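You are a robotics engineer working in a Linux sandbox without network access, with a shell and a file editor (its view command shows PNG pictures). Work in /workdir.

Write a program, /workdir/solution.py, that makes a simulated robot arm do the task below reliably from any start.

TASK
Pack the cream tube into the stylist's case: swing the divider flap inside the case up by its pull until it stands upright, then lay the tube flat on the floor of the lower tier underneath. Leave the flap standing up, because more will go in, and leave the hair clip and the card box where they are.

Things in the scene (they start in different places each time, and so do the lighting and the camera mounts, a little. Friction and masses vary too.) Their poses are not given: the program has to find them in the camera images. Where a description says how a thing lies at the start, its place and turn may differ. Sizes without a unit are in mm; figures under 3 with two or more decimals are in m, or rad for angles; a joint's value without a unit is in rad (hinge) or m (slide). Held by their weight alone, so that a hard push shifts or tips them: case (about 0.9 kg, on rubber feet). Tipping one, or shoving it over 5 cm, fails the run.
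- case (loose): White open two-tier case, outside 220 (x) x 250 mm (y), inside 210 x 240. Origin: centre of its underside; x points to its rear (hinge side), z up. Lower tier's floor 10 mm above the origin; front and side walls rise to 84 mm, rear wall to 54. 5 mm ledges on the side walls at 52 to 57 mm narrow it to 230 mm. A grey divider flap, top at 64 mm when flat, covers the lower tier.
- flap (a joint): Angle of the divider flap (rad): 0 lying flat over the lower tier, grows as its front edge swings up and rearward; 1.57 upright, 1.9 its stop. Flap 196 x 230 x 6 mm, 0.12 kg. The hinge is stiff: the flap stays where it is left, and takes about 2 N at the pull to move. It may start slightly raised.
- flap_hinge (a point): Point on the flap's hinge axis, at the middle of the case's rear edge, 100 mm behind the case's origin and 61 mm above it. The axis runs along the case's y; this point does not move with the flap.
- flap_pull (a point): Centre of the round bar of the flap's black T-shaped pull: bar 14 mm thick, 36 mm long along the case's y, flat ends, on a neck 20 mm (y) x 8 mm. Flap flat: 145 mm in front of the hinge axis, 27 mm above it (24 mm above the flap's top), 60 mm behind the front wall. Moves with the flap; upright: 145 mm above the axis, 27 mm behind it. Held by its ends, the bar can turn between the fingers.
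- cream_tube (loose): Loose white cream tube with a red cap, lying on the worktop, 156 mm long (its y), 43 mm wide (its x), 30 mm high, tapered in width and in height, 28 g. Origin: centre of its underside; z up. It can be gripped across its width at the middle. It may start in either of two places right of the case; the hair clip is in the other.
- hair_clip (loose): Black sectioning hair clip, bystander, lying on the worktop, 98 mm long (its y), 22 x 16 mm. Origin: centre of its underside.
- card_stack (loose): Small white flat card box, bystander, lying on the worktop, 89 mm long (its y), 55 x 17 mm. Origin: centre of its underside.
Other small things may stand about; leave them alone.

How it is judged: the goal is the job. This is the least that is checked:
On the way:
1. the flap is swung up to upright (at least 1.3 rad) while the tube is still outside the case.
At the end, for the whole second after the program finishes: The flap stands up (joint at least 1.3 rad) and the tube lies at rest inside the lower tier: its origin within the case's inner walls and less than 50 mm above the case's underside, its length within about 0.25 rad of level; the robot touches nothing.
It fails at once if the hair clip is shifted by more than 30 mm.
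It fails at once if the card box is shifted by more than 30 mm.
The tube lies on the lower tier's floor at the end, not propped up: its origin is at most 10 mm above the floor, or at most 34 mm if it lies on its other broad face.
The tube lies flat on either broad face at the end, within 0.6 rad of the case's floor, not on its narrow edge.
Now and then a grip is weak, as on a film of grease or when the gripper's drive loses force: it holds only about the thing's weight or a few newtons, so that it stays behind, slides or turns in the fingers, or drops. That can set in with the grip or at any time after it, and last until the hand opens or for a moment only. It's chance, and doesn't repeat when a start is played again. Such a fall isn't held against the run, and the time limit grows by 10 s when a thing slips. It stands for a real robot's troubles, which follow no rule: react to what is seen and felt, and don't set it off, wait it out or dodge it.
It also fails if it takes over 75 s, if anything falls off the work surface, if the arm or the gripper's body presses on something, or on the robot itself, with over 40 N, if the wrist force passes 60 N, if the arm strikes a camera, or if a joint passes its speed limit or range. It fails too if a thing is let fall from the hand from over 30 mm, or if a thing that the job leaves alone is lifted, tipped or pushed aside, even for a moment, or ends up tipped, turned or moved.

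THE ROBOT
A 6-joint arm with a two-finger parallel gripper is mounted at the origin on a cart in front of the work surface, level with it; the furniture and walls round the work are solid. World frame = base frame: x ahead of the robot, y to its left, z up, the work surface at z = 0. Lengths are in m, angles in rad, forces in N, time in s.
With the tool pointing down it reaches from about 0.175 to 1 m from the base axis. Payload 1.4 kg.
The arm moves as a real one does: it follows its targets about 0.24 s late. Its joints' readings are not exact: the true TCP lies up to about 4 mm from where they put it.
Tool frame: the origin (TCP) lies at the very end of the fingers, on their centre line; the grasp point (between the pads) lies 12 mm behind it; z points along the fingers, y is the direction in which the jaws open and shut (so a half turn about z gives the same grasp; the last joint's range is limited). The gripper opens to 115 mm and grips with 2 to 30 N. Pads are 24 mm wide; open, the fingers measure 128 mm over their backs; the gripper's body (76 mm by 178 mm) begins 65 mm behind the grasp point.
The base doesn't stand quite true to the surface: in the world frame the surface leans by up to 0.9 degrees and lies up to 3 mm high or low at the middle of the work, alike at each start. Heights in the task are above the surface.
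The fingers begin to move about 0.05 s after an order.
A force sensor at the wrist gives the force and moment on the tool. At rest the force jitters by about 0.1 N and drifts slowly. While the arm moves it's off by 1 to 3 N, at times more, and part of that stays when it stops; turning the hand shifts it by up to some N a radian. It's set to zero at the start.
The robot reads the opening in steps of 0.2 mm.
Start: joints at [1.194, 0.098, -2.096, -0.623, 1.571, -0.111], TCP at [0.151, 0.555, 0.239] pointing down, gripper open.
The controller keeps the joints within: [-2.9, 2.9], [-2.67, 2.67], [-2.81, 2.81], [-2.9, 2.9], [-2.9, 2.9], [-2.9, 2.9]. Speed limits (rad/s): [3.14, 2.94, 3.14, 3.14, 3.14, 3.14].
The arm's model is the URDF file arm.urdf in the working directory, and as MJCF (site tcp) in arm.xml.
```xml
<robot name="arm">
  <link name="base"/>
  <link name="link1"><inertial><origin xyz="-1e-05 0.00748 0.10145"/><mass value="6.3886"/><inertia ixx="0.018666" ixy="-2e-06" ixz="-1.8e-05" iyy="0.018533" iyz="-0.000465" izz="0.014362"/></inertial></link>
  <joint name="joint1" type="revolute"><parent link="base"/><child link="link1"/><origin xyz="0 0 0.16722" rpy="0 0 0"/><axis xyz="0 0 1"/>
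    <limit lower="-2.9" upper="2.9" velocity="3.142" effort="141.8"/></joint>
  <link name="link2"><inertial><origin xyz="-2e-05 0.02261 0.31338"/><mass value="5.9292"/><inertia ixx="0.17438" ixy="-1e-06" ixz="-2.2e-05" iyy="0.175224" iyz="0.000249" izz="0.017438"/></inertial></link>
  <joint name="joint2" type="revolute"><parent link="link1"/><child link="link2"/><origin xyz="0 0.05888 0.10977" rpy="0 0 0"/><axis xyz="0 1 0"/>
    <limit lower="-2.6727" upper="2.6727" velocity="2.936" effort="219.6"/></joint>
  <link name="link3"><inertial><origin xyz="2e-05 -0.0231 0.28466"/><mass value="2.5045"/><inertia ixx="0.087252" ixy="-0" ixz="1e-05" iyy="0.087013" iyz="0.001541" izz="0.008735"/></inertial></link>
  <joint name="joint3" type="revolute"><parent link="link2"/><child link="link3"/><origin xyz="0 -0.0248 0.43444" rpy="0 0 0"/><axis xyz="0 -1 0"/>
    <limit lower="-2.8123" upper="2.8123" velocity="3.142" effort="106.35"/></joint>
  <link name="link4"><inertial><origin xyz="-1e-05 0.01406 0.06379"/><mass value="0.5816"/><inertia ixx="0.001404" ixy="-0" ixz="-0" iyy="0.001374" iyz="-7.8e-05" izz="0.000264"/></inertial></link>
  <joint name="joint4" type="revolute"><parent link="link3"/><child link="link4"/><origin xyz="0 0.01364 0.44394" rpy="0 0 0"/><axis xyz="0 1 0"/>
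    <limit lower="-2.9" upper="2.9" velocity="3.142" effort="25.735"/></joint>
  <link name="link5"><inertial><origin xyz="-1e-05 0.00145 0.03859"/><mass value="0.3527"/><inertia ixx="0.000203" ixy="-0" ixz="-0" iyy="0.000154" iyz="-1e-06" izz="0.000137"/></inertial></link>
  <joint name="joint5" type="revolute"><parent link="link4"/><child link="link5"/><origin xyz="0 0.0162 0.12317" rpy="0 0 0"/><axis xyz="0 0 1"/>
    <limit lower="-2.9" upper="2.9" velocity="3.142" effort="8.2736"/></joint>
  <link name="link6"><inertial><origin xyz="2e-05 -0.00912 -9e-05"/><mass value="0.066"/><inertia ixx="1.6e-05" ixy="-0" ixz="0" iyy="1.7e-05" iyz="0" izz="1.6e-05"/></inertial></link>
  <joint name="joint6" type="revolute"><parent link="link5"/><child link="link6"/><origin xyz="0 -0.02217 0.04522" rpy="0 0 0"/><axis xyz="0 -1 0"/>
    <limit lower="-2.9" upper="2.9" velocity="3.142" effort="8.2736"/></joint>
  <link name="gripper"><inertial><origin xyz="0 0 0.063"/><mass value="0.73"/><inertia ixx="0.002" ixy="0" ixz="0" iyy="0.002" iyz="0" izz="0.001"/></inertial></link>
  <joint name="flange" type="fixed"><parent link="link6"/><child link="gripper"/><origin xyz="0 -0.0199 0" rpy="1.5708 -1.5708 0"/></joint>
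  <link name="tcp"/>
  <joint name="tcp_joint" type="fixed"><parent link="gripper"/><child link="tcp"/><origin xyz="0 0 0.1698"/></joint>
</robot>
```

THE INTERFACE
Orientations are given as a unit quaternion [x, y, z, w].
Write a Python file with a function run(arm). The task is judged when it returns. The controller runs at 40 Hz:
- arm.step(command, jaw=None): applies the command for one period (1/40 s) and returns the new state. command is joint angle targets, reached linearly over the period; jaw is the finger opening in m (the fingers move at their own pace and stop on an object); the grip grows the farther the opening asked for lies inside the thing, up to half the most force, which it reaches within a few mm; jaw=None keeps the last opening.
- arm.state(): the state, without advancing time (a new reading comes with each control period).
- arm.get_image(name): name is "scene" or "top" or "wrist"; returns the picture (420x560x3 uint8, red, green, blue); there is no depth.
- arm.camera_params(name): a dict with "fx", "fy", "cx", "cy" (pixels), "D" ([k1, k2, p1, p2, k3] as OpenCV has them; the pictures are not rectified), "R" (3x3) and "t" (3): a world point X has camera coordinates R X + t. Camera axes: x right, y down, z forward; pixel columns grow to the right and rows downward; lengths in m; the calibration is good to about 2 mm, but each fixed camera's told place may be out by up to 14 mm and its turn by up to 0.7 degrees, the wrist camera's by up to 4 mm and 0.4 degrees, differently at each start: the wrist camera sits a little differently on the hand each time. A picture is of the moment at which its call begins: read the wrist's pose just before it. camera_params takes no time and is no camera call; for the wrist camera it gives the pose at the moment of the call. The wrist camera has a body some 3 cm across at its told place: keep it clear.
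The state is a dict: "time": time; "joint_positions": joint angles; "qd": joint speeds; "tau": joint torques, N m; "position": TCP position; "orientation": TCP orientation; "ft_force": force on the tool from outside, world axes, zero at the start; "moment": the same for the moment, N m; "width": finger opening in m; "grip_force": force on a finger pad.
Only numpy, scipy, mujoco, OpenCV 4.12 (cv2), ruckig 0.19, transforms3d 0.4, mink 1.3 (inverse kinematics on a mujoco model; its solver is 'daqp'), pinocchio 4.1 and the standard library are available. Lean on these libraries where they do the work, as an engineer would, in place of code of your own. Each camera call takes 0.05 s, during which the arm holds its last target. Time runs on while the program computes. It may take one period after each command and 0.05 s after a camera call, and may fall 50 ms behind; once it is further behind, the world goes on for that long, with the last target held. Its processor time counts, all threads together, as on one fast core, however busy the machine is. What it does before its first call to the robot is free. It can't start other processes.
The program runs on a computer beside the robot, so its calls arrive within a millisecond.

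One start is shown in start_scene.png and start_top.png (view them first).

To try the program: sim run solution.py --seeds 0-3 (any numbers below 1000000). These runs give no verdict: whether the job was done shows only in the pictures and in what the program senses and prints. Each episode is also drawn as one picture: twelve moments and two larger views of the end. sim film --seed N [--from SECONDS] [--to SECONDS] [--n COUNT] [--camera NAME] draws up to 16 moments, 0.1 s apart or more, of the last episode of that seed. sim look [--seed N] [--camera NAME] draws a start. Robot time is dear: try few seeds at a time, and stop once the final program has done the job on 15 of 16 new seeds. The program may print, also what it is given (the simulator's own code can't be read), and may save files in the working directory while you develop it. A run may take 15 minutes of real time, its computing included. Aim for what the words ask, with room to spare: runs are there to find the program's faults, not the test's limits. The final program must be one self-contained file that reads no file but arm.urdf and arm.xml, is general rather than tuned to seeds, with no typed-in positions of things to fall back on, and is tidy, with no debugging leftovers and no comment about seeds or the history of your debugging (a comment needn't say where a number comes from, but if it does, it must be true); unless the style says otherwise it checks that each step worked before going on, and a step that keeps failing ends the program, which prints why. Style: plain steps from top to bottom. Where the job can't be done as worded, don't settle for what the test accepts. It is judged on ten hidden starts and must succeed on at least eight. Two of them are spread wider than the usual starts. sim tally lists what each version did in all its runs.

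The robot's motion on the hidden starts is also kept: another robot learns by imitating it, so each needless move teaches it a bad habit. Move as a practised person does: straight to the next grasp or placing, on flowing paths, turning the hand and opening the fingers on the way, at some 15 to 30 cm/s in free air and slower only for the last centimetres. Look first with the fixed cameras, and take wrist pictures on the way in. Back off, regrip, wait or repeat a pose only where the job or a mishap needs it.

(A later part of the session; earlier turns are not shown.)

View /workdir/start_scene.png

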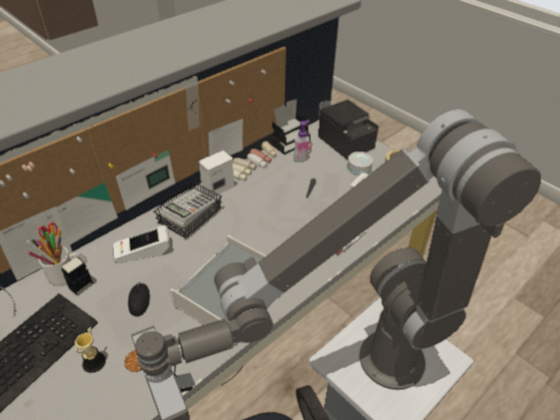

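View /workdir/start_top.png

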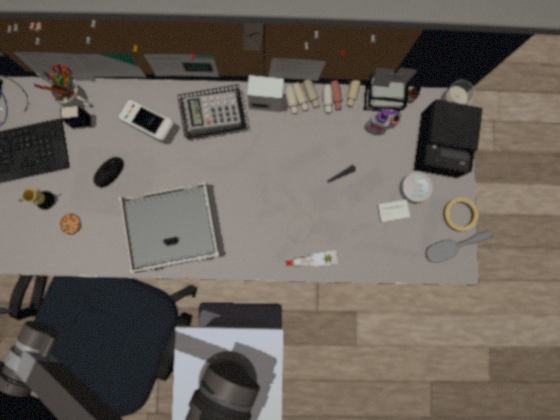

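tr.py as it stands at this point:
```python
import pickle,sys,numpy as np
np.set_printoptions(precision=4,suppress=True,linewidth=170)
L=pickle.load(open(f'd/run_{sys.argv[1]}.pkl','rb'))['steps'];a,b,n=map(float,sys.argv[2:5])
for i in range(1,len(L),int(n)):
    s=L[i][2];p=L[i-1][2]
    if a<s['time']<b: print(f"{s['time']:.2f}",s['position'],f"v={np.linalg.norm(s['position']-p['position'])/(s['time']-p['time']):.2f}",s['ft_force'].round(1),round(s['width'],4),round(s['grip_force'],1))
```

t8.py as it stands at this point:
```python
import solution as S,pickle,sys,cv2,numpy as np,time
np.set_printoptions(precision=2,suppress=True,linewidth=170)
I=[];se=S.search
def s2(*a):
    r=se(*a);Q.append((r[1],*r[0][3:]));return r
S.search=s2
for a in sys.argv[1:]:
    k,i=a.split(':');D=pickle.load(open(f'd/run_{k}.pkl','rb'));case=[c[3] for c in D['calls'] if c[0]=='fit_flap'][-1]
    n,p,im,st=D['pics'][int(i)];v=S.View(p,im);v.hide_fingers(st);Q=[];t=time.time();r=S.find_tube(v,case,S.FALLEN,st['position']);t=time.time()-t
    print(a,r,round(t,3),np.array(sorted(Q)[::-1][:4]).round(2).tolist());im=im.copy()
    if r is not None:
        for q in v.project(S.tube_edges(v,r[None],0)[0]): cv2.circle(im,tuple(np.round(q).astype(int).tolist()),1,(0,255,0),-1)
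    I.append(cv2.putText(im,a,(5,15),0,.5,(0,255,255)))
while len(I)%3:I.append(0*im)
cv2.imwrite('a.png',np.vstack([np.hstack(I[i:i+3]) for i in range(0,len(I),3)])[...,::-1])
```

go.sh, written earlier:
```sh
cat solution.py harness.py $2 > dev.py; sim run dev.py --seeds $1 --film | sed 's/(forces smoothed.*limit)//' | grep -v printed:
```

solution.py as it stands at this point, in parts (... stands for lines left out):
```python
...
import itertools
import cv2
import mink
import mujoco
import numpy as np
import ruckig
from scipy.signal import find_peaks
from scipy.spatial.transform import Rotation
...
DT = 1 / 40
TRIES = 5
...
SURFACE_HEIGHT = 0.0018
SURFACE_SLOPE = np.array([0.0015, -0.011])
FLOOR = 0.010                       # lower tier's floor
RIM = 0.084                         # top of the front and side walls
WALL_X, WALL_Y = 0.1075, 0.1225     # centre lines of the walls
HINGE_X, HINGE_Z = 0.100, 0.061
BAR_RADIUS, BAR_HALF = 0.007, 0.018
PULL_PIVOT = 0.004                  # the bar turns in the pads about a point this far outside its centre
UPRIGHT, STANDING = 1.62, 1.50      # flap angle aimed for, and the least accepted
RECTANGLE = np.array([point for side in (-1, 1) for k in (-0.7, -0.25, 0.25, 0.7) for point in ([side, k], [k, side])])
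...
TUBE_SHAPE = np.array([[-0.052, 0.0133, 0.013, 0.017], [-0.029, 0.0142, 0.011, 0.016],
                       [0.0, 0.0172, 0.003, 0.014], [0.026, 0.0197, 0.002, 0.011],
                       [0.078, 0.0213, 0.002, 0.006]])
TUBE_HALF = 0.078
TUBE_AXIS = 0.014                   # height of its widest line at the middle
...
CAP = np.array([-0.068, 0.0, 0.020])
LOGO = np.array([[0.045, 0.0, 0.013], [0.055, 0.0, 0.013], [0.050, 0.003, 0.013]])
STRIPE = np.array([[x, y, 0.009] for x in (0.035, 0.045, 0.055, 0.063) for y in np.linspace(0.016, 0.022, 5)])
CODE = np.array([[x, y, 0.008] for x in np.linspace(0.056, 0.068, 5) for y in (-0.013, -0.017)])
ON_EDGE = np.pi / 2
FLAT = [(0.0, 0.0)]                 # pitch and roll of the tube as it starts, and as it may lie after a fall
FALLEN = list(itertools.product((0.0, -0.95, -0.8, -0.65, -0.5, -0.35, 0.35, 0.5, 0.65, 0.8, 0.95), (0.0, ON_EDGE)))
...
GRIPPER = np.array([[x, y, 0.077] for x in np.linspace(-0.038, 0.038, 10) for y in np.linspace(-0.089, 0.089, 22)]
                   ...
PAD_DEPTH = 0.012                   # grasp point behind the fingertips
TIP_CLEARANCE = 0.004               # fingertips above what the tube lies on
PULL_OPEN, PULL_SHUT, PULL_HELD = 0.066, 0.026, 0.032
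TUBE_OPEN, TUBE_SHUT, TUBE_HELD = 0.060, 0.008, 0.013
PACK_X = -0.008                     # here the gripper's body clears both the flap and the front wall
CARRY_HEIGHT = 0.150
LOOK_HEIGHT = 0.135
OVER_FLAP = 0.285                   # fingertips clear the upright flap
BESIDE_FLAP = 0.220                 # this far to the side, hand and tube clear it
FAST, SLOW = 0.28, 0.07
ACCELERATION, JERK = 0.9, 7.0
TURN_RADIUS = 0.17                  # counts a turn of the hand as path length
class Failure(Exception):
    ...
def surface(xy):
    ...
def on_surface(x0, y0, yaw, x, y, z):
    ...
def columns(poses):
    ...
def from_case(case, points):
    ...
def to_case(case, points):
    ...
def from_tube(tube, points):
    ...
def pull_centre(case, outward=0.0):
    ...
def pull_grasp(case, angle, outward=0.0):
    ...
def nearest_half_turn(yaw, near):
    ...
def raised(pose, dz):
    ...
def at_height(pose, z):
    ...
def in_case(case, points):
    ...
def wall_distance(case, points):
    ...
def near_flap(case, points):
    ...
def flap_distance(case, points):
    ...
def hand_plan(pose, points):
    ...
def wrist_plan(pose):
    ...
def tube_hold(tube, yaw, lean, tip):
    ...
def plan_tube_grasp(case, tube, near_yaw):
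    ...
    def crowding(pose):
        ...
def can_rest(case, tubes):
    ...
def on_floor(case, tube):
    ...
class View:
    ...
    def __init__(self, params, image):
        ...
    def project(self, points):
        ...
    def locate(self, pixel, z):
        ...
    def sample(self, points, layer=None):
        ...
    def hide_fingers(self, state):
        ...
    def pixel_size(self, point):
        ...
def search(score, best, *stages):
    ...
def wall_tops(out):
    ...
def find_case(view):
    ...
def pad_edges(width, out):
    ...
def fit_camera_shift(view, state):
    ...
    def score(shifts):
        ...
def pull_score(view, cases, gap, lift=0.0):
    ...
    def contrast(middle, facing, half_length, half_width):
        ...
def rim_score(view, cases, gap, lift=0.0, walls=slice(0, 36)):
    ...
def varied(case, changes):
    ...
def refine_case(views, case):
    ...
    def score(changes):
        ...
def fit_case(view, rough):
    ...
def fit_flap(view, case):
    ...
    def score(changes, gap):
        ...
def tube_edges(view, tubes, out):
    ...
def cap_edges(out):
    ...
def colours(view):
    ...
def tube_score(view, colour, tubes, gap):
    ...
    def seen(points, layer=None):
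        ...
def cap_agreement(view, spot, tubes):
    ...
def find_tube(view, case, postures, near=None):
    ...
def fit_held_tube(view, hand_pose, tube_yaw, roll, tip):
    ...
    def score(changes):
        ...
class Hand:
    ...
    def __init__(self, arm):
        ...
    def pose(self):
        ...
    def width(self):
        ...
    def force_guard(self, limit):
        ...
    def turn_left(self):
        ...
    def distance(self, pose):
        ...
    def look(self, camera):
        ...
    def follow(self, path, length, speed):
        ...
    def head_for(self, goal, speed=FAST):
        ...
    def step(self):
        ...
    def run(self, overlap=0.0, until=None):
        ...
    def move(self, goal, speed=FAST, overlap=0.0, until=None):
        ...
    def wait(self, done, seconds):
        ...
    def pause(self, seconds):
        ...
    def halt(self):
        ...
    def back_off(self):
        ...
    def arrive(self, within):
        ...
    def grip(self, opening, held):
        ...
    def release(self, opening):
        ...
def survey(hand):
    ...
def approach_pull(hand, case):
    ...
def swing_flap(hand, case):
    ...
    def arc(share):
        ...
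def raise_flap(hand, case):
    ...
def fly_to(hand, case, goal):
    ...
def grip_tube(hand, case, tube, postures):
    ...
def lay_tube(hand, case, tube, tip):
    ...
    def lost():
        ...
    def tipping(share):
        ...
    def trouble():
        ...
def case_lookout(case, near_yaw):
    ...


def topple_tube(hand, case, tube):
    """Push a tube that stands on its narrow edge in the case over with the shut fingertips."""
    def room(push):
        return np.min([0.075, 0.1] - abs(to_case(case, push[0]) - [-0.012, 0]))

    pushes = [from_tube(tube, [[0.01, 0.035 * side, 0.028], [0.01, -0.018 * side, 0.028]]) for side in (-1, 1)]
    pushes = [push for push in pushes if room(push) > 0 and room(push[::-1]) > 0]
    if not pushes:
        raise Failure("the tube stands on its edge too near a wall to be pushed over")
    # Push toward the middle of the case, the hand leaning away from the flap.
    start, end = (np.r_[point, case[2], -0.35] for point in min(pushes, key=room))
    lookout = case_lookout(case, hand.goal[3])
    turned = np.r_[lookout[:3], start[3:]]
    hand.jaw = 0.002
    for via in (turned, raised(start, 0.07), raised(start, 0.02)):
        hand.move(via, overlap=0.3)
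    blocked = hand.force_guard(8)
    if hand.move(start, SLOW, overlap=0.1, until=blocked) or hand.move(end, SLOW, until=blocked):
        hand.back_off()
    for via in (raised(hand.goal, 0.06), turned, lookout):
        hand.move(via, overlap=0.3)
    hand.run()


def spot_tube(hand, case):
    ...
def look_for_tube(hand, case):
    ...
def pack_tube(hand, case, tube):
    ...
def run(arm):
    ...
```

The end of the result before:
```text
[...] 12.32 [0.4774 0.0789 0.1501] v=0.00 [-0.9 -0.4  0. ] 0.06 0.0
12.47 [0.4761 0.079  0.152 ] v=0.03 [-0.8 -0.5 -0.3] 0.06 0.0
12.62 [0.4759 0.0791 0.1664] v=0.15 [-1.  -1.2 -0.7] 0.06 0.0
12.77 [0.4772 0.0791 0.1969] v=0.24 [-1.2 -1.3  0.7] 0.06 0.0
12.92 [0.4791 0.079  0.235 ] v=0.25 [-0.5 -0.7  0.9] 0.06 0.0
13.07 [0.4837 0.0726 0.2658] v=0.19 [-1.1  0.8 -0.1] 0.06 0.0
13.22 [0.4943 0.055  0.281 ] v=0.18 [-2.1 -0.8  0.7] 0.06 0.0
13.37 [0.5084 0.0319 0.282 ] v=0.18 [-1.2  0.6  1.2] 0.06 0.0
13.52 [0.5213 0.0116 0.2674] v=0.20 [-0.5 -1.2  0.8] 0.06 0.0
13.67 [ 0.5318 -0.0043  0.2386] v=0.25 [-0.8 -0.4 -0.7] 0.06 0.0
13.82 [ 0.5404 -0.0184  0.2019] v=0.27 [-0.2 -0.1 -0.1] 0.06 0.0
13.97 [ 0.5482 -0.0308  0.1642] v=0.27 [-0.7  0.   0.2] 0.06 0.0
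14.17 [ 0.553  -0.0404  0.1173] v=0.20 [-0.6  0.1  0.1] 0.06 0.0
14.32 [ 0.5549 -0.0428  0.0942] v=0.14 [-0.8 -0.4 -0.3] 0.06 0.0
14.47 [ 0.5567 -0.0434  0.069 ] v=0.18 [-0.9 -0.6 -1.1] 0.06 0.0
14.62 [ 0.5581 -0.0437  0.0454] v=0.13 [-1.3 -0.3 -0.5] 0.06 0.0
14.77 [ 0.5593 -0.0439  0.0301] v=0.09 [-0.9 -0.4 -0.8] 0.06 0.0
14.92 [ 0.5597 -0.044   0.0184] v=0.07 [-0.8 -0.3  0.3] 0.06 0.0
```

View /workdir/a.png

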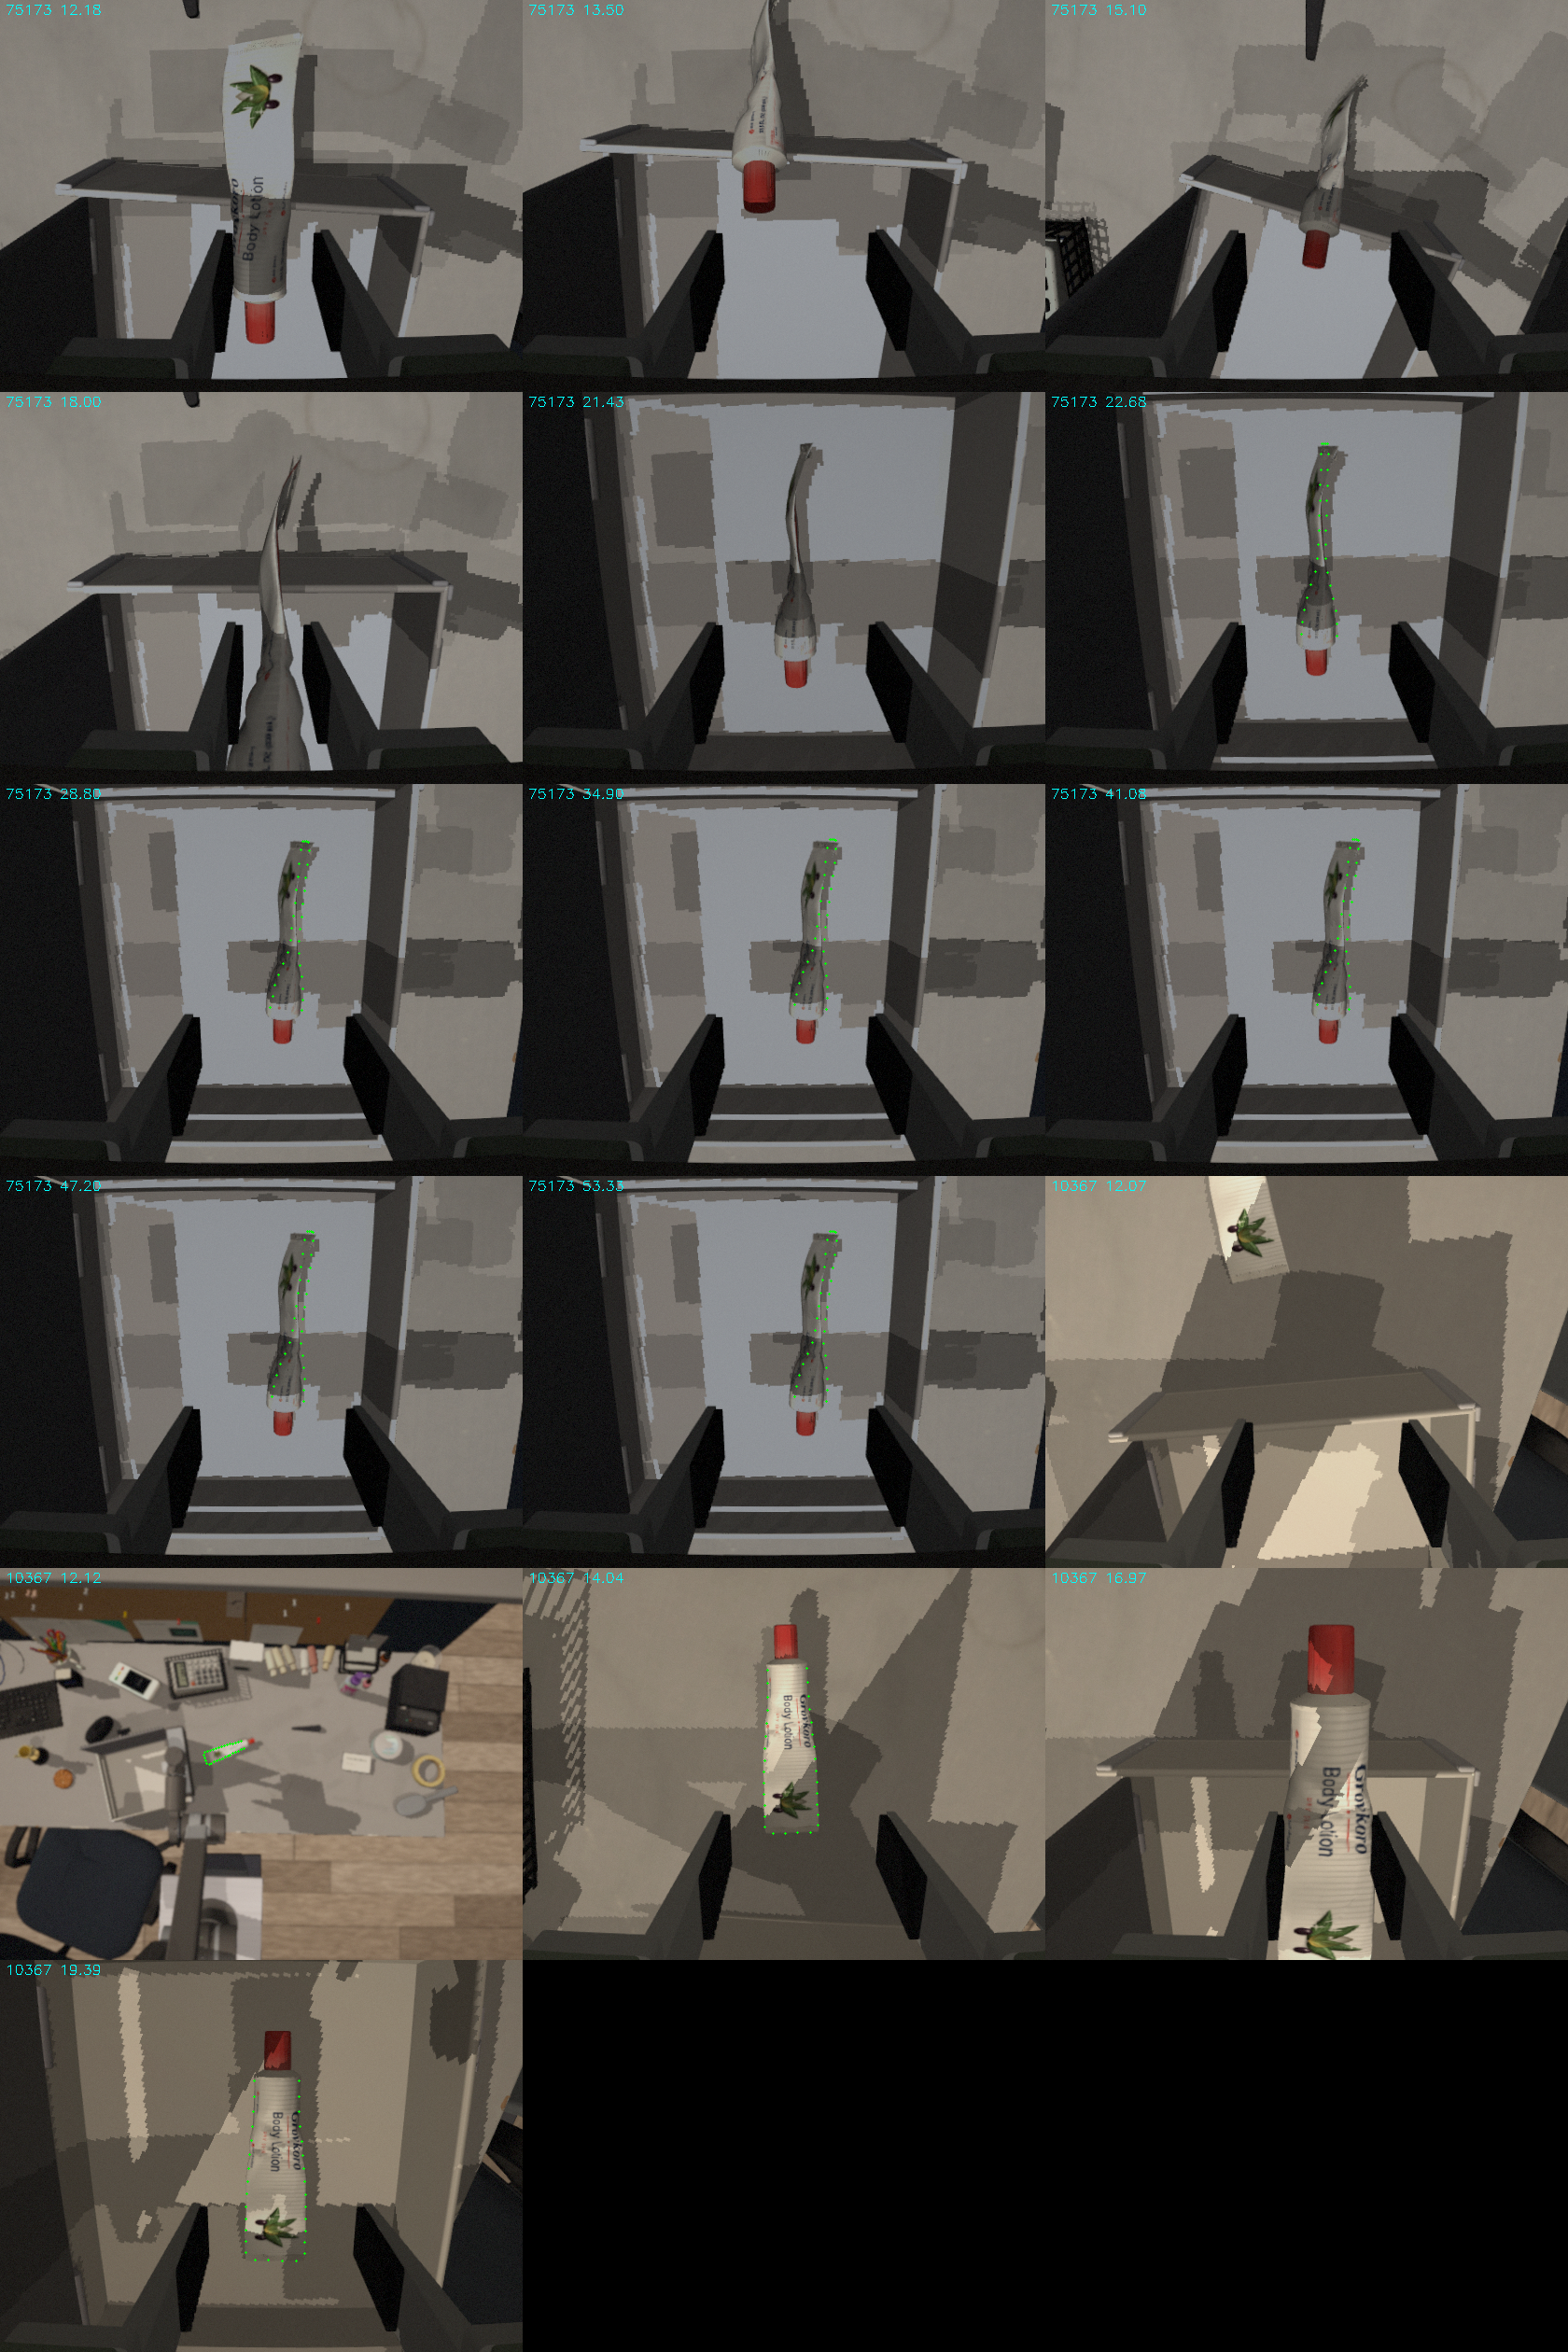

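```bash
cd /workdir; python3 tr.py 75173 24.5 27 6;python3 tr.py 75173 36.5 39.5 6; python3 tr.py 10367 15 19 3 | awk 'NR<9||NR>38'; sim film --seed 24 --from 37.6 --to 39.3 --n 12 --camera wrist; cp $(ls -t pics/*.png | head -1) b.png
```

View /workdir/b.png

```text
24.60 [ 0.5649 -0.0049  0.1166] v=0.15 [-0.6  0.2  0.2] 0.002 0.0
24.75 [ 0.5703 -0.0082  0.095 ] v=0.15 [ 0.2 -0.4  0.3] 0.002 0.0
24.90 [ 0.5716 -0.0092  0.0722] v=0.15 [-0.8  0.7 -0.4] 0.002 0.0
25.05 [ 0.5715 -0.0094  0.0543] v=0.10 [ 0.1 -0.2  0.1] 0.002 0.0
25.20 [ 0.5712 -0.0095  0.0451] v=0.04 [ 0.3  0.2 -0.5] 0.002 0.0
25.35 [ 0.5675 -0.0094  0.0435] v=0.05 [ 0.7  0.4 -0.7] 0.002 0.0
25.50 [ 0.5577 -0.0086  0.0416] v=0.07 [-0.1 -0.3  0.5] 0.002 0.0
25.65 [ 0.5479 -0.0079  0.041 ] v=0.06 [0.3 0.7 1.5] 0.002 0.4
25.80 [ 0.5376 -0.0071  0.0409] v=0.07 [0.7 0.5 1.1] 0.002 0.3
25.95 [ 0.5277 -0.0063  0.0407] v=0.06 [0.3 0.9 1.3] 0.002 0.4
26.10 [ 0.5221 -0.0059  0.0405] v=0.02 [0.3 0.1 0.9] 0.002 0.2
26.25 [ 0.5201 -0.0057  0.0442] v=0.05 [-0.8  0.1 -0.9] 0.002 0.0
26.40 [ 0.5196 -0.0057  0.06  ] v=0.14 [-0.  -0.2 -1.1] 0.002 0.0
26.55 [ 0.5205 -0.0057  0.0834] v=0.16 [ 0.4  0.4 -0. ] 0.002 0.0
26.70 [ 0.5214 -0.003   0.1058] v=0.15 [0.5 0.1 0.3] 0.002 0.0
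26.85 [0.5225 0.004  0.1303] v=0.18 [ 0.7  0.9 -0.2] 0.002 0.0
36.60 [0.5106 0.0128 0.1548] v=0.16 [1.5 0.3 0.8] 0.002 0.0
36.75 [0.4922 0.0076 0.134 ] v=0.19 [ 0.9 -0.1 -0.6] 0.002 0.0
36.90 [0.4783 0.0037 0.1146] v=0.14 [-0.5  0.4  0.2] 0.002 0.0
37.05 [0.4732 0.002  0.0945] v=0.15 [1.1 0.2 0.5] 0.002 0.0
37.20 [0.4703 0.0016 0.0717] v=0.15 [ 1.   0.1 -0.6] 0.002 0.0
37.35 [0.4691 0.0015 0.0539] v=0.10 [ 0.3  0.1 -0.3] 0.002 0.0
37.50 [0.4698 0.0014 0.0448] v=0.04 [1.3 0.4 2.5] 0.002 0.7
37.65 [0.4746 0.0005 0.0423] v=0.05 [-0.5  0.5 -0.2] 0.002 0.0
37.80 [ 0.4839 -0.001   0.0422] v=0.07 [ 0.   1.1 -0.4] 0.002 0.0
37.95 [ 0.495  -0.0025  0.0442] v=0.07 [-2.5  2.2 14. ] 0.002 6.9
38.10 [ 0.4943 -0.0024  0.0446] v=0.03 [-0.7  0.8  4. ] 0.002 1.7
38.25 [ 0.4906 -0.0019  0.0441] v=0.02 [ 0.   0.7 -0.2] 0.002 0.1
38.40 [ 0.4898 -0.0018  0.0449] v=0.02 [ 0.3  0.7 -0.4] 0.002 0.0
38.55 [ 0.4888 -0.0017  0.0518] v=0.08 [-0.4  0.6 -0.3] 0.002 0.0
38.70 [ 0.4893 -0.0018  0.0714] v=0.15 [ 1.2  0.4 -0.1] 0.002 0.0
38.85 [ 0.4916 -0.0017  0.0946] v=0.15 [0.2 0.9 0.6] 0.002 0.0
39.00 [0.4971 0.0018 0.1151] v=0.16 [ 0.1  0.1 -0.8] 0.002 0.0
39.15 [0.509  0.0078 0.1394] v=0.19 [-0.7  0.4  0.4] 0.002 0.0
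39.30 [0.5194 0.013  0.1603] v=0.12 [0.5 0.9 0.9] 0.002 0.0
39.45 [0.5232 0.0156 0.1685] v=0.03 [-0.7  1.1  1. ] 0.002 0.0
15.07 [ 0.5592 -0.0439  0.0107] v=0.03 [-0.8 -0.6 -0. ] 0.06 0.0
15.14 [ 0.5593 -0.0439  0.0093] v=0.01 [-0.8 -0.3 -0. ] 0.0565 0.0
15.22 [ 0.5595 -0.044   0.0088] v=0.01 [-0.8 -0.3 -0. ] 0.0465 0.0
15.29 [ 0.5597 -0.044   0.0085] v=0.00 [-0.6  0.   0.2] 0.035 2.6
15.37 [ 0.5599 -0.0441  0.0085] v=0.00 [-1.6 -0.1  3. ] 0.0344 14.9
15.44 [ 0.5601 -0.0441  0.0085] v=0.00 [-2.1  0.1  5.2] 0.0344 14.9
15.52 [ 0.5601 -0.0441  0.0085] v=0.00 [-1.6  0.2  4.6] 0.0344 14.9
15.59 [ 0.5594 -0.0439  0.0087] v=0.02 [-0.8 -0.4 -0.7] 0.0344 15.0
17.97 [0.4344 0.2132 0.0391] v=0.11 [-0.7 -0.5 -0.6] 0.0344 15.0
18.04 [0.4342 0.2134 0.0324] v=0.08 [-0.5 -0.4 -0.7] 0.0344 15.0
18.12 [0.4346 0.2137 0.0275] v=0.06 [-0.9  0.  -0.6] 0.0344 15.0
18.19 [0.435  0.2141 0.0233] v=0.05 [-0.3 -0.4 -0.6] 0.0344 15.0
18.27 [0.435  0.2143 0.0198] v=0.04 [-0.8 -0.5 -0.7] 0.0344 15.0
18.34 [0.4347 0.2144 0.0174] v=0.03 [-1.4 -0.5 -0.6] 0.0344 15.0
18.42 [0.4347 0.2145 0.0162] v=0.01 [-1.1 -0.3 -0.4] 0.0344 15.0
18.49 [0.4351 0.2147 0.016 ] v=0.01 [-2.1 -1.   4. ] 0.0344 15.0
18.57 [0.4351 0.2148 0.0156] v=0.01 [-0.7 -0.5 -0.2] 0.0408 0.0
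18.64 [0.4348 0.2147 0.0151] v=0.01 [-0.7 -0.5 -0.1] 0.0516 0.0
18.72 [0.4348 0.2147 0.0149] v=0.00 [-0.9 -0.4 -0. ] 0.0582 0.0
18.79 [0.4346 0.2146 0.0152] v=0.01 [-0.7 -0.7 -0.1] 0.0597 0.0
18.87 [0.4341 0.2144 0.0176] v=0.05 [-0.8 -0.9 -0.6] 0.0598 0.0
18.94 [0.4337 0.2143 0.024 ] v=0.11 [-0.7 -0.2 -0.4] 0.06 0.0
picture: /workdir/pics/part_0_24.png
```

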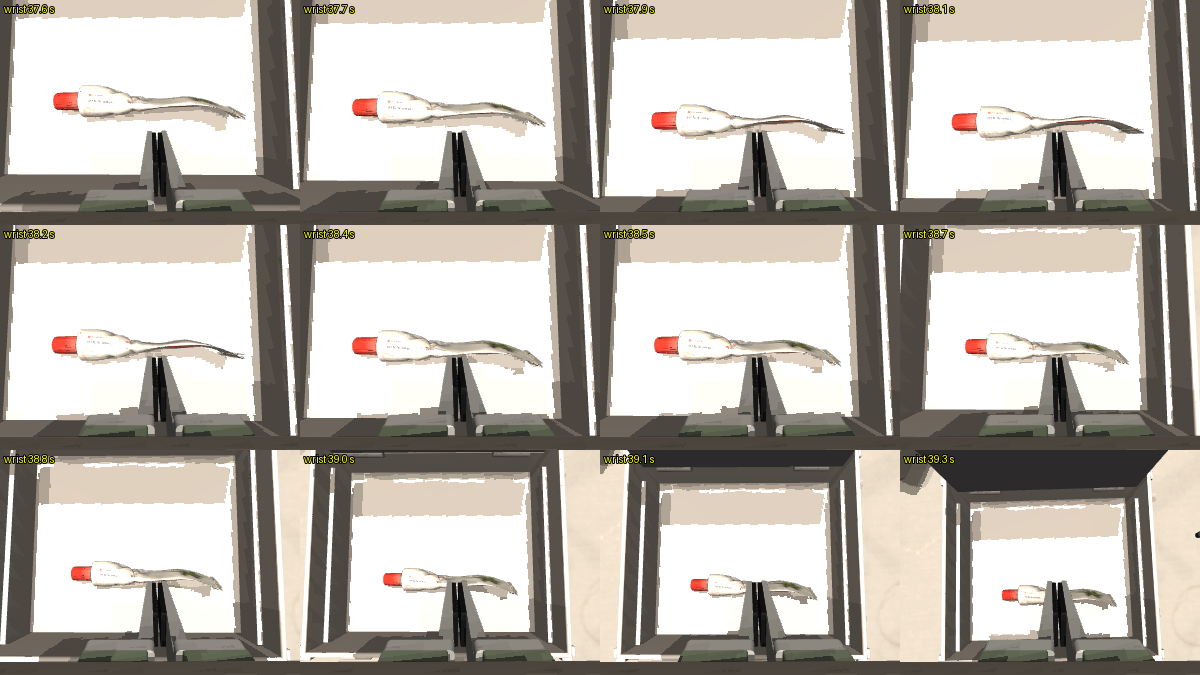

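```bash
cd /workdir; python3 - <<'E'
import pickle,numpy as np
for q,j,s in pickle.load(open('d/run_10367.pkl','rb'))['steps']:
    if np.linalg.norm(s['ft_force'])>8: print(round(s['time'],2),s['position'].round(3),s['ft_force'].round(1),s['width'],s['grip_force'])
print([c for c in pickle.load(open('d/run_10367.pkl','rb'))['calls'] if 'case' in c[0] or 'flap' in c[0]])
s=open('solution.py').read()
def rep(a,b):
    global s
    assert a in s,a
    s=s.replace(a,b)
rep("[[0.01, 0.035 * side, 0.028], [0.01, -0.018 * side, 0.028]]","[[0, 0.035 * side, 0.010], [0, -0.015 * side, 0.046]]")
rep('''over with the shut fingertips."""''','''over with the shut fingertips.

    The push rises as it goes: the tube's near side has to come up, and the pads would hold it down.
    """''')
rep('''    # Push toward the middle of the case, the hand leaning away from the flap.
    start, end = (np.r_[point, case[2], -0.35] for point in min(pushes, key=room))
''','''    # Push toward the middle of the case. Near the flap the hand leans away from it.
    push = min(pushes, key=room)
    lean = -np.clip((to_case(case, push)[:, 0].max() + 0.01) / 0.15, 0, 0.35)
    start, end = (np.r_[point, case[2], lean] for point in push)
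''')
open('solution.py','w').write(s)
E
cat > f_p.py <<'E'
_pl=plan_tube_grasp; _lt=lay_tube
def plan_tube_grasp(c,t,y):
    g,tip=_pl(c,t,y); g[4]=LEAN; g[2]+=.005; return g,tip+.003
def lay_tube(hand,*a):
    hand.move(raised(hand.goal,.09)); hand.move(hand.goal*[1,1,1,1,0]); _lt(hand,*a)
LEAN=.6
E
sh go.sh 24 f_t.py | grep -Ev "shift|_case|_flap |refine|1 run"; sh go.sh 23 f_p.py | grep -Ev "shift|_case|_flap |refine|1 run";python3 tr.py 10367 15 19 5; echo LEAN=-.6 >> f_p.py;  sh go.sh 2 f_p.py | grep -Ev "shift|_case|_flap |refine|1 run"; python3 t8.py 75173:-1 10367:-1 30099:-1
```

View /workdir/a.png

```text
4.49 [0.479 0.226 0.184] [-5.6 -2.6  5.2] 0.035685 15.010668933391571
4.52 [0.482 0.227 0.186] [-5.6 -2.6  5.8] 0.035685 15.012899190187454
4.54 [0.486 0.228 0.188] [-6.4 -3.   7.2] 0.035685 15.01591756939888
4.57 [0.49  0.229 0.19 ] [-7.5 -3.6  9.2] 0.035685 15.019815266132355
4.59 [0.493 0.23  0.192] [-7.1 -3.8  9.9] 0.035685 15.023505985736847
4.62 [0.497 0.232 0.193] [-7.8 -4.3 10.3] 0.035685 15.024138540029526
4.64 [0.501 0.233 0.195] [-6.5 -3.5 10.4] 0.035685 15.023953914642334
4.67 [0.505 0.234 0.196] [-6.2 -3.4 10.6] 0.035685 15.024377703666687
4.69 [0.509 0.235 0.198] [-5.8 -3.2 11.6] 0.035685 15.025110393762589
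4.72 [0.513 0.236 0.199] [-5.4 -3.1 11.9] 0.035685 15.02596691250801
4.74 [0.517 0.237 0.2  ] [-5.2 -2.9 12.9] 0.035685 15.026515424251556
4.77 [0.521 0.239 0.201] [-4.9 -3.6 13.6] 0.035685 15.027131885290146
4.79 [0.525 0.24  0.202] [-4.4 -2.9 13.4] 0.035685 15.027504712343216
4.82 [0.529 0.241 0.203] [-4.  -2.8 13.6] 0.035685 15.027660727500916
4.84 [0.533 0.242 0.203] [-4.6 -2.4 12.9] 0.035685 15.027933865785599
4.87 [0.537 0.243 0.204] [-4.7 -2.5 13.9] 0.035685 15.027956664562225
4.89 [0.541 0.244 0.204] [-4.1 -3.3 14.7] 0.035685 15.02779483795166
4.92 [0.545 0.246 0.205] [-3.8 -3.5 14.7] 0.035685 15.027653127908707
4.94 [0.549 0.247 0.205] [-2.8 -3.7 14.7] 0.035685 15.02763345837593
4.97 [0.552 0.248 0.205] [-1.7 -2.7 14.7] 0.035685 15.027841329574585
4.99 [0.556 0.249 0.205] [-0.7 -1.9 15.2] 0.035685 15.027318298816681
5.02 [0.559 0.25  0.205] [-0.4 -1.7 15.6] 0.035685 15.027072876691818
5.04 [0.562 0.251 0.205] [-0.4 -1.7 15.6] 0.035685 15.027321428060532
5.07 [0.565 0.252 0.205] [-0.6 -1.8 15.7] 0.035685 15.027042478322983
5.09 [0.568 0.252 0.204] [-0.6 -1.5 15.7] 0.035685 15.026811808347702
5.12 [0.57  0.253 0.204] [-0.6 -1.6 15.5] 0.035685 15.027003139257431
5.14 [0.572 0.253 0.204] [ 0.  -1.7 15.5] 0.035685 15.027078688144684
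5.17 [0.573 0.254 0.204] [ 0.1 -1.9 15.1] 0.035685 15.026799738407135
5.19 [0.574 0.254 0.204] [ 0.9 -1.7 14.4] 0.035685 15.026597678661346
5.22 [0.575 0.255 0.204] [ 0.7 -1.7 14.3] 0.035685 15.027591437101364
5.24 [0.576 0.255 0.203] [ 0.4 -2.1 14.6] 0.035685 15.028972774744034
5.27 [0.577 0.255 0.203] [ 0.5 -2.  14.9] 0.035685 15.027519464492798
5.29 [0.577 0.255 0.203] [ 0.2 -1.7 14.5] 0.035685 15.023119747638702
5.32 [0.578 0.255 0.203] [ 0.4 -1.8 14.5] 0.035685 15.02614974975586
5.34 [0.578 0.255 0.203] [ 0.5 -1.7 14.4] 0.035685 15.025974959135056
5.37 [0.578 0.255 0.203] [ 0.4 -1.7 13.8] 0.035685 15.025328993797302
5.39 [0.578 0.255 0.203] [ 0.4 -2.  13.6] 0.035685 15.02485066652298
5.42 [0.579 0.256 0.203] [ 0.4 -2.2 13.6] 0.035685 15.024978965520859
5.44 [0.579 0.256 0.203] [ 0.4 -2.2 13.6] 0.035685 15.024520307779312
5.47 [0.579 0.256 0.203] [ 0.3 -1.9 13.5] 0.035685 15.02482607960701
5.49 [0.579 0.256 0.203] [ 0.3 -2.1 13.5] 0.035685 15.024625360965729
[('find_case', 0, [], array([0.44913461, 0.1982869 , 0.28      , 0.        ])), ('refine_case', 1, [array([0.44375187, 0.21338743, 0.28      , 0.175     ])], (array([0.4436438 , 0.21231583, 0.289     , 0.175     ]), np.float32(1.0309081))), ('fit_case', 1, [array([0.44913461, 0.1982869 , 0.28      , 0.        ])], array([0.4436438 , 0.21231583, 0.289     , 0.175     ])), ('refine_case', 2, [array([0.4436438 , 0.21231583, 0.289     , 0.175     ])], (array([0.4437863 , 0.21183657, 0.289     , 0.163     ]), np.float32(0.98051953))), ('swing_flap', 2, [array([0.4437863 , 0.21183657, 0.289     , 0.163     ])], np.float64(1.62)), ('fit_flap', 3, [array([0.4437863 , 0.21183657, 0.289     , 1.62      ])], array([0.44321631, 0.21375363, 0.289     , 1.57      ]))]
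seed 24: ran (30.32 s, 0.07 s of it while the program computed)
  peaks : {'wrist_N': 21.71, 'joint_speed': 0.52}
    22.68 find_tube [ 0.5384  0.0025  0.01   -1.6496  0.      1.5708] q=0.33 126ms
    28.90 find_tube [ 0.515   0.0057  0.01   -1.6166  0.      0.    ] q=0.33 108ms
    Done
    id 75173
seed 24 drawn, picture: /workdir/pics/film_53_24.png
seed 23: ran (17.08 s, 0.11 s of it while the program computed)
  peaks : {'wrist_N': 6.49, 'joint_speed': 0.34}
     0.00 find_tube [ 0.5658 -0.2582  0.     -1.5816  0.      0.    ] q=0.90 69ms
     8.07 find_tube [ 0.5706 -0.2438  0.     -1.5486  0.      0.    ] q=0.48 21ms
    12.78 fit_held_tube [-0.006  0.55 ] q=0.56 51ms
    15.68 find_tube [ 0.4361  0.2042  0.01   -1.2986  0.      0.    ] q=0.28 108ms
    Done: the flap stands upright and the tube lies in the case.
    id 10367
seed 23 drawn, picture: /workdir/pics/film_54_23.png
15.03 [0.439  0.2003 0.018 ] v=0.00 [-0.7 -0.5 -0.3] 0.0587 0.0
15.15 [0.4385 0.2001 0.0208] v=0.05 [-1.  -0.4 -0.4] 0.0598 0.0
15.28 [0.4383 0.2    0.0339] v=0.14 [-1.5 -0.8 -1. ] 0.06 0.0
15.40 [0.439  0.2002 0.0582] v=0.22 [-2.2  0.1  0.8] 0.06 0.0
15.53 [0.4398 0.2004 0.0877] v=0.24 [-0.4  0.4  1. ] 0.06 0.0
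15.65 [0.4408 0.2008 0.1133] v=0.18 [-0.5 -0.2  0.2] 0.06 0.0
seed 2: ran (17.15 s, 0.15 s of it while the program computed)
  peaks : {'wrist_N': 47.38, 'joint_speed': 0.37}
     0.00 find_tube [ 0.55   -0.2492  0.     -2.0846  0.      0.    ] q=0.83 92ms
     7.93 find_tube [ 0.5426 -0.25    0.     -2.0766  0.      0.    ] q=0.78 23ms
    12.43 fit_held_tube [ 0.007 -0.75 ] q=0.45 40ms
    15.73 find_tube [ 0.4797  0.137   0.01   -1.6836  0.      0.    ] q=0.27 108ms
    Done: the flap stands upright and the tube lies in the case.
    id 30099
seed 2 drawn, picture: /workdir/pics/film_55_2.png
Traceback (most recent call last):
  File "/workdir/t8.py", line 8, in <module>
    k,i=a.split(':');D=pickle.load(open(f'd/run_{k}.pkl','rb'));case=[c[3] for c in D['calls'] if c[0]=='fit_flap'][-1]
                                                                     ~~~~~~~~~~~~~~~~~~~~~~~~~~~~~~~~~~~~~~~~~~~~~~^^^^
IndexError: list index out of range
```

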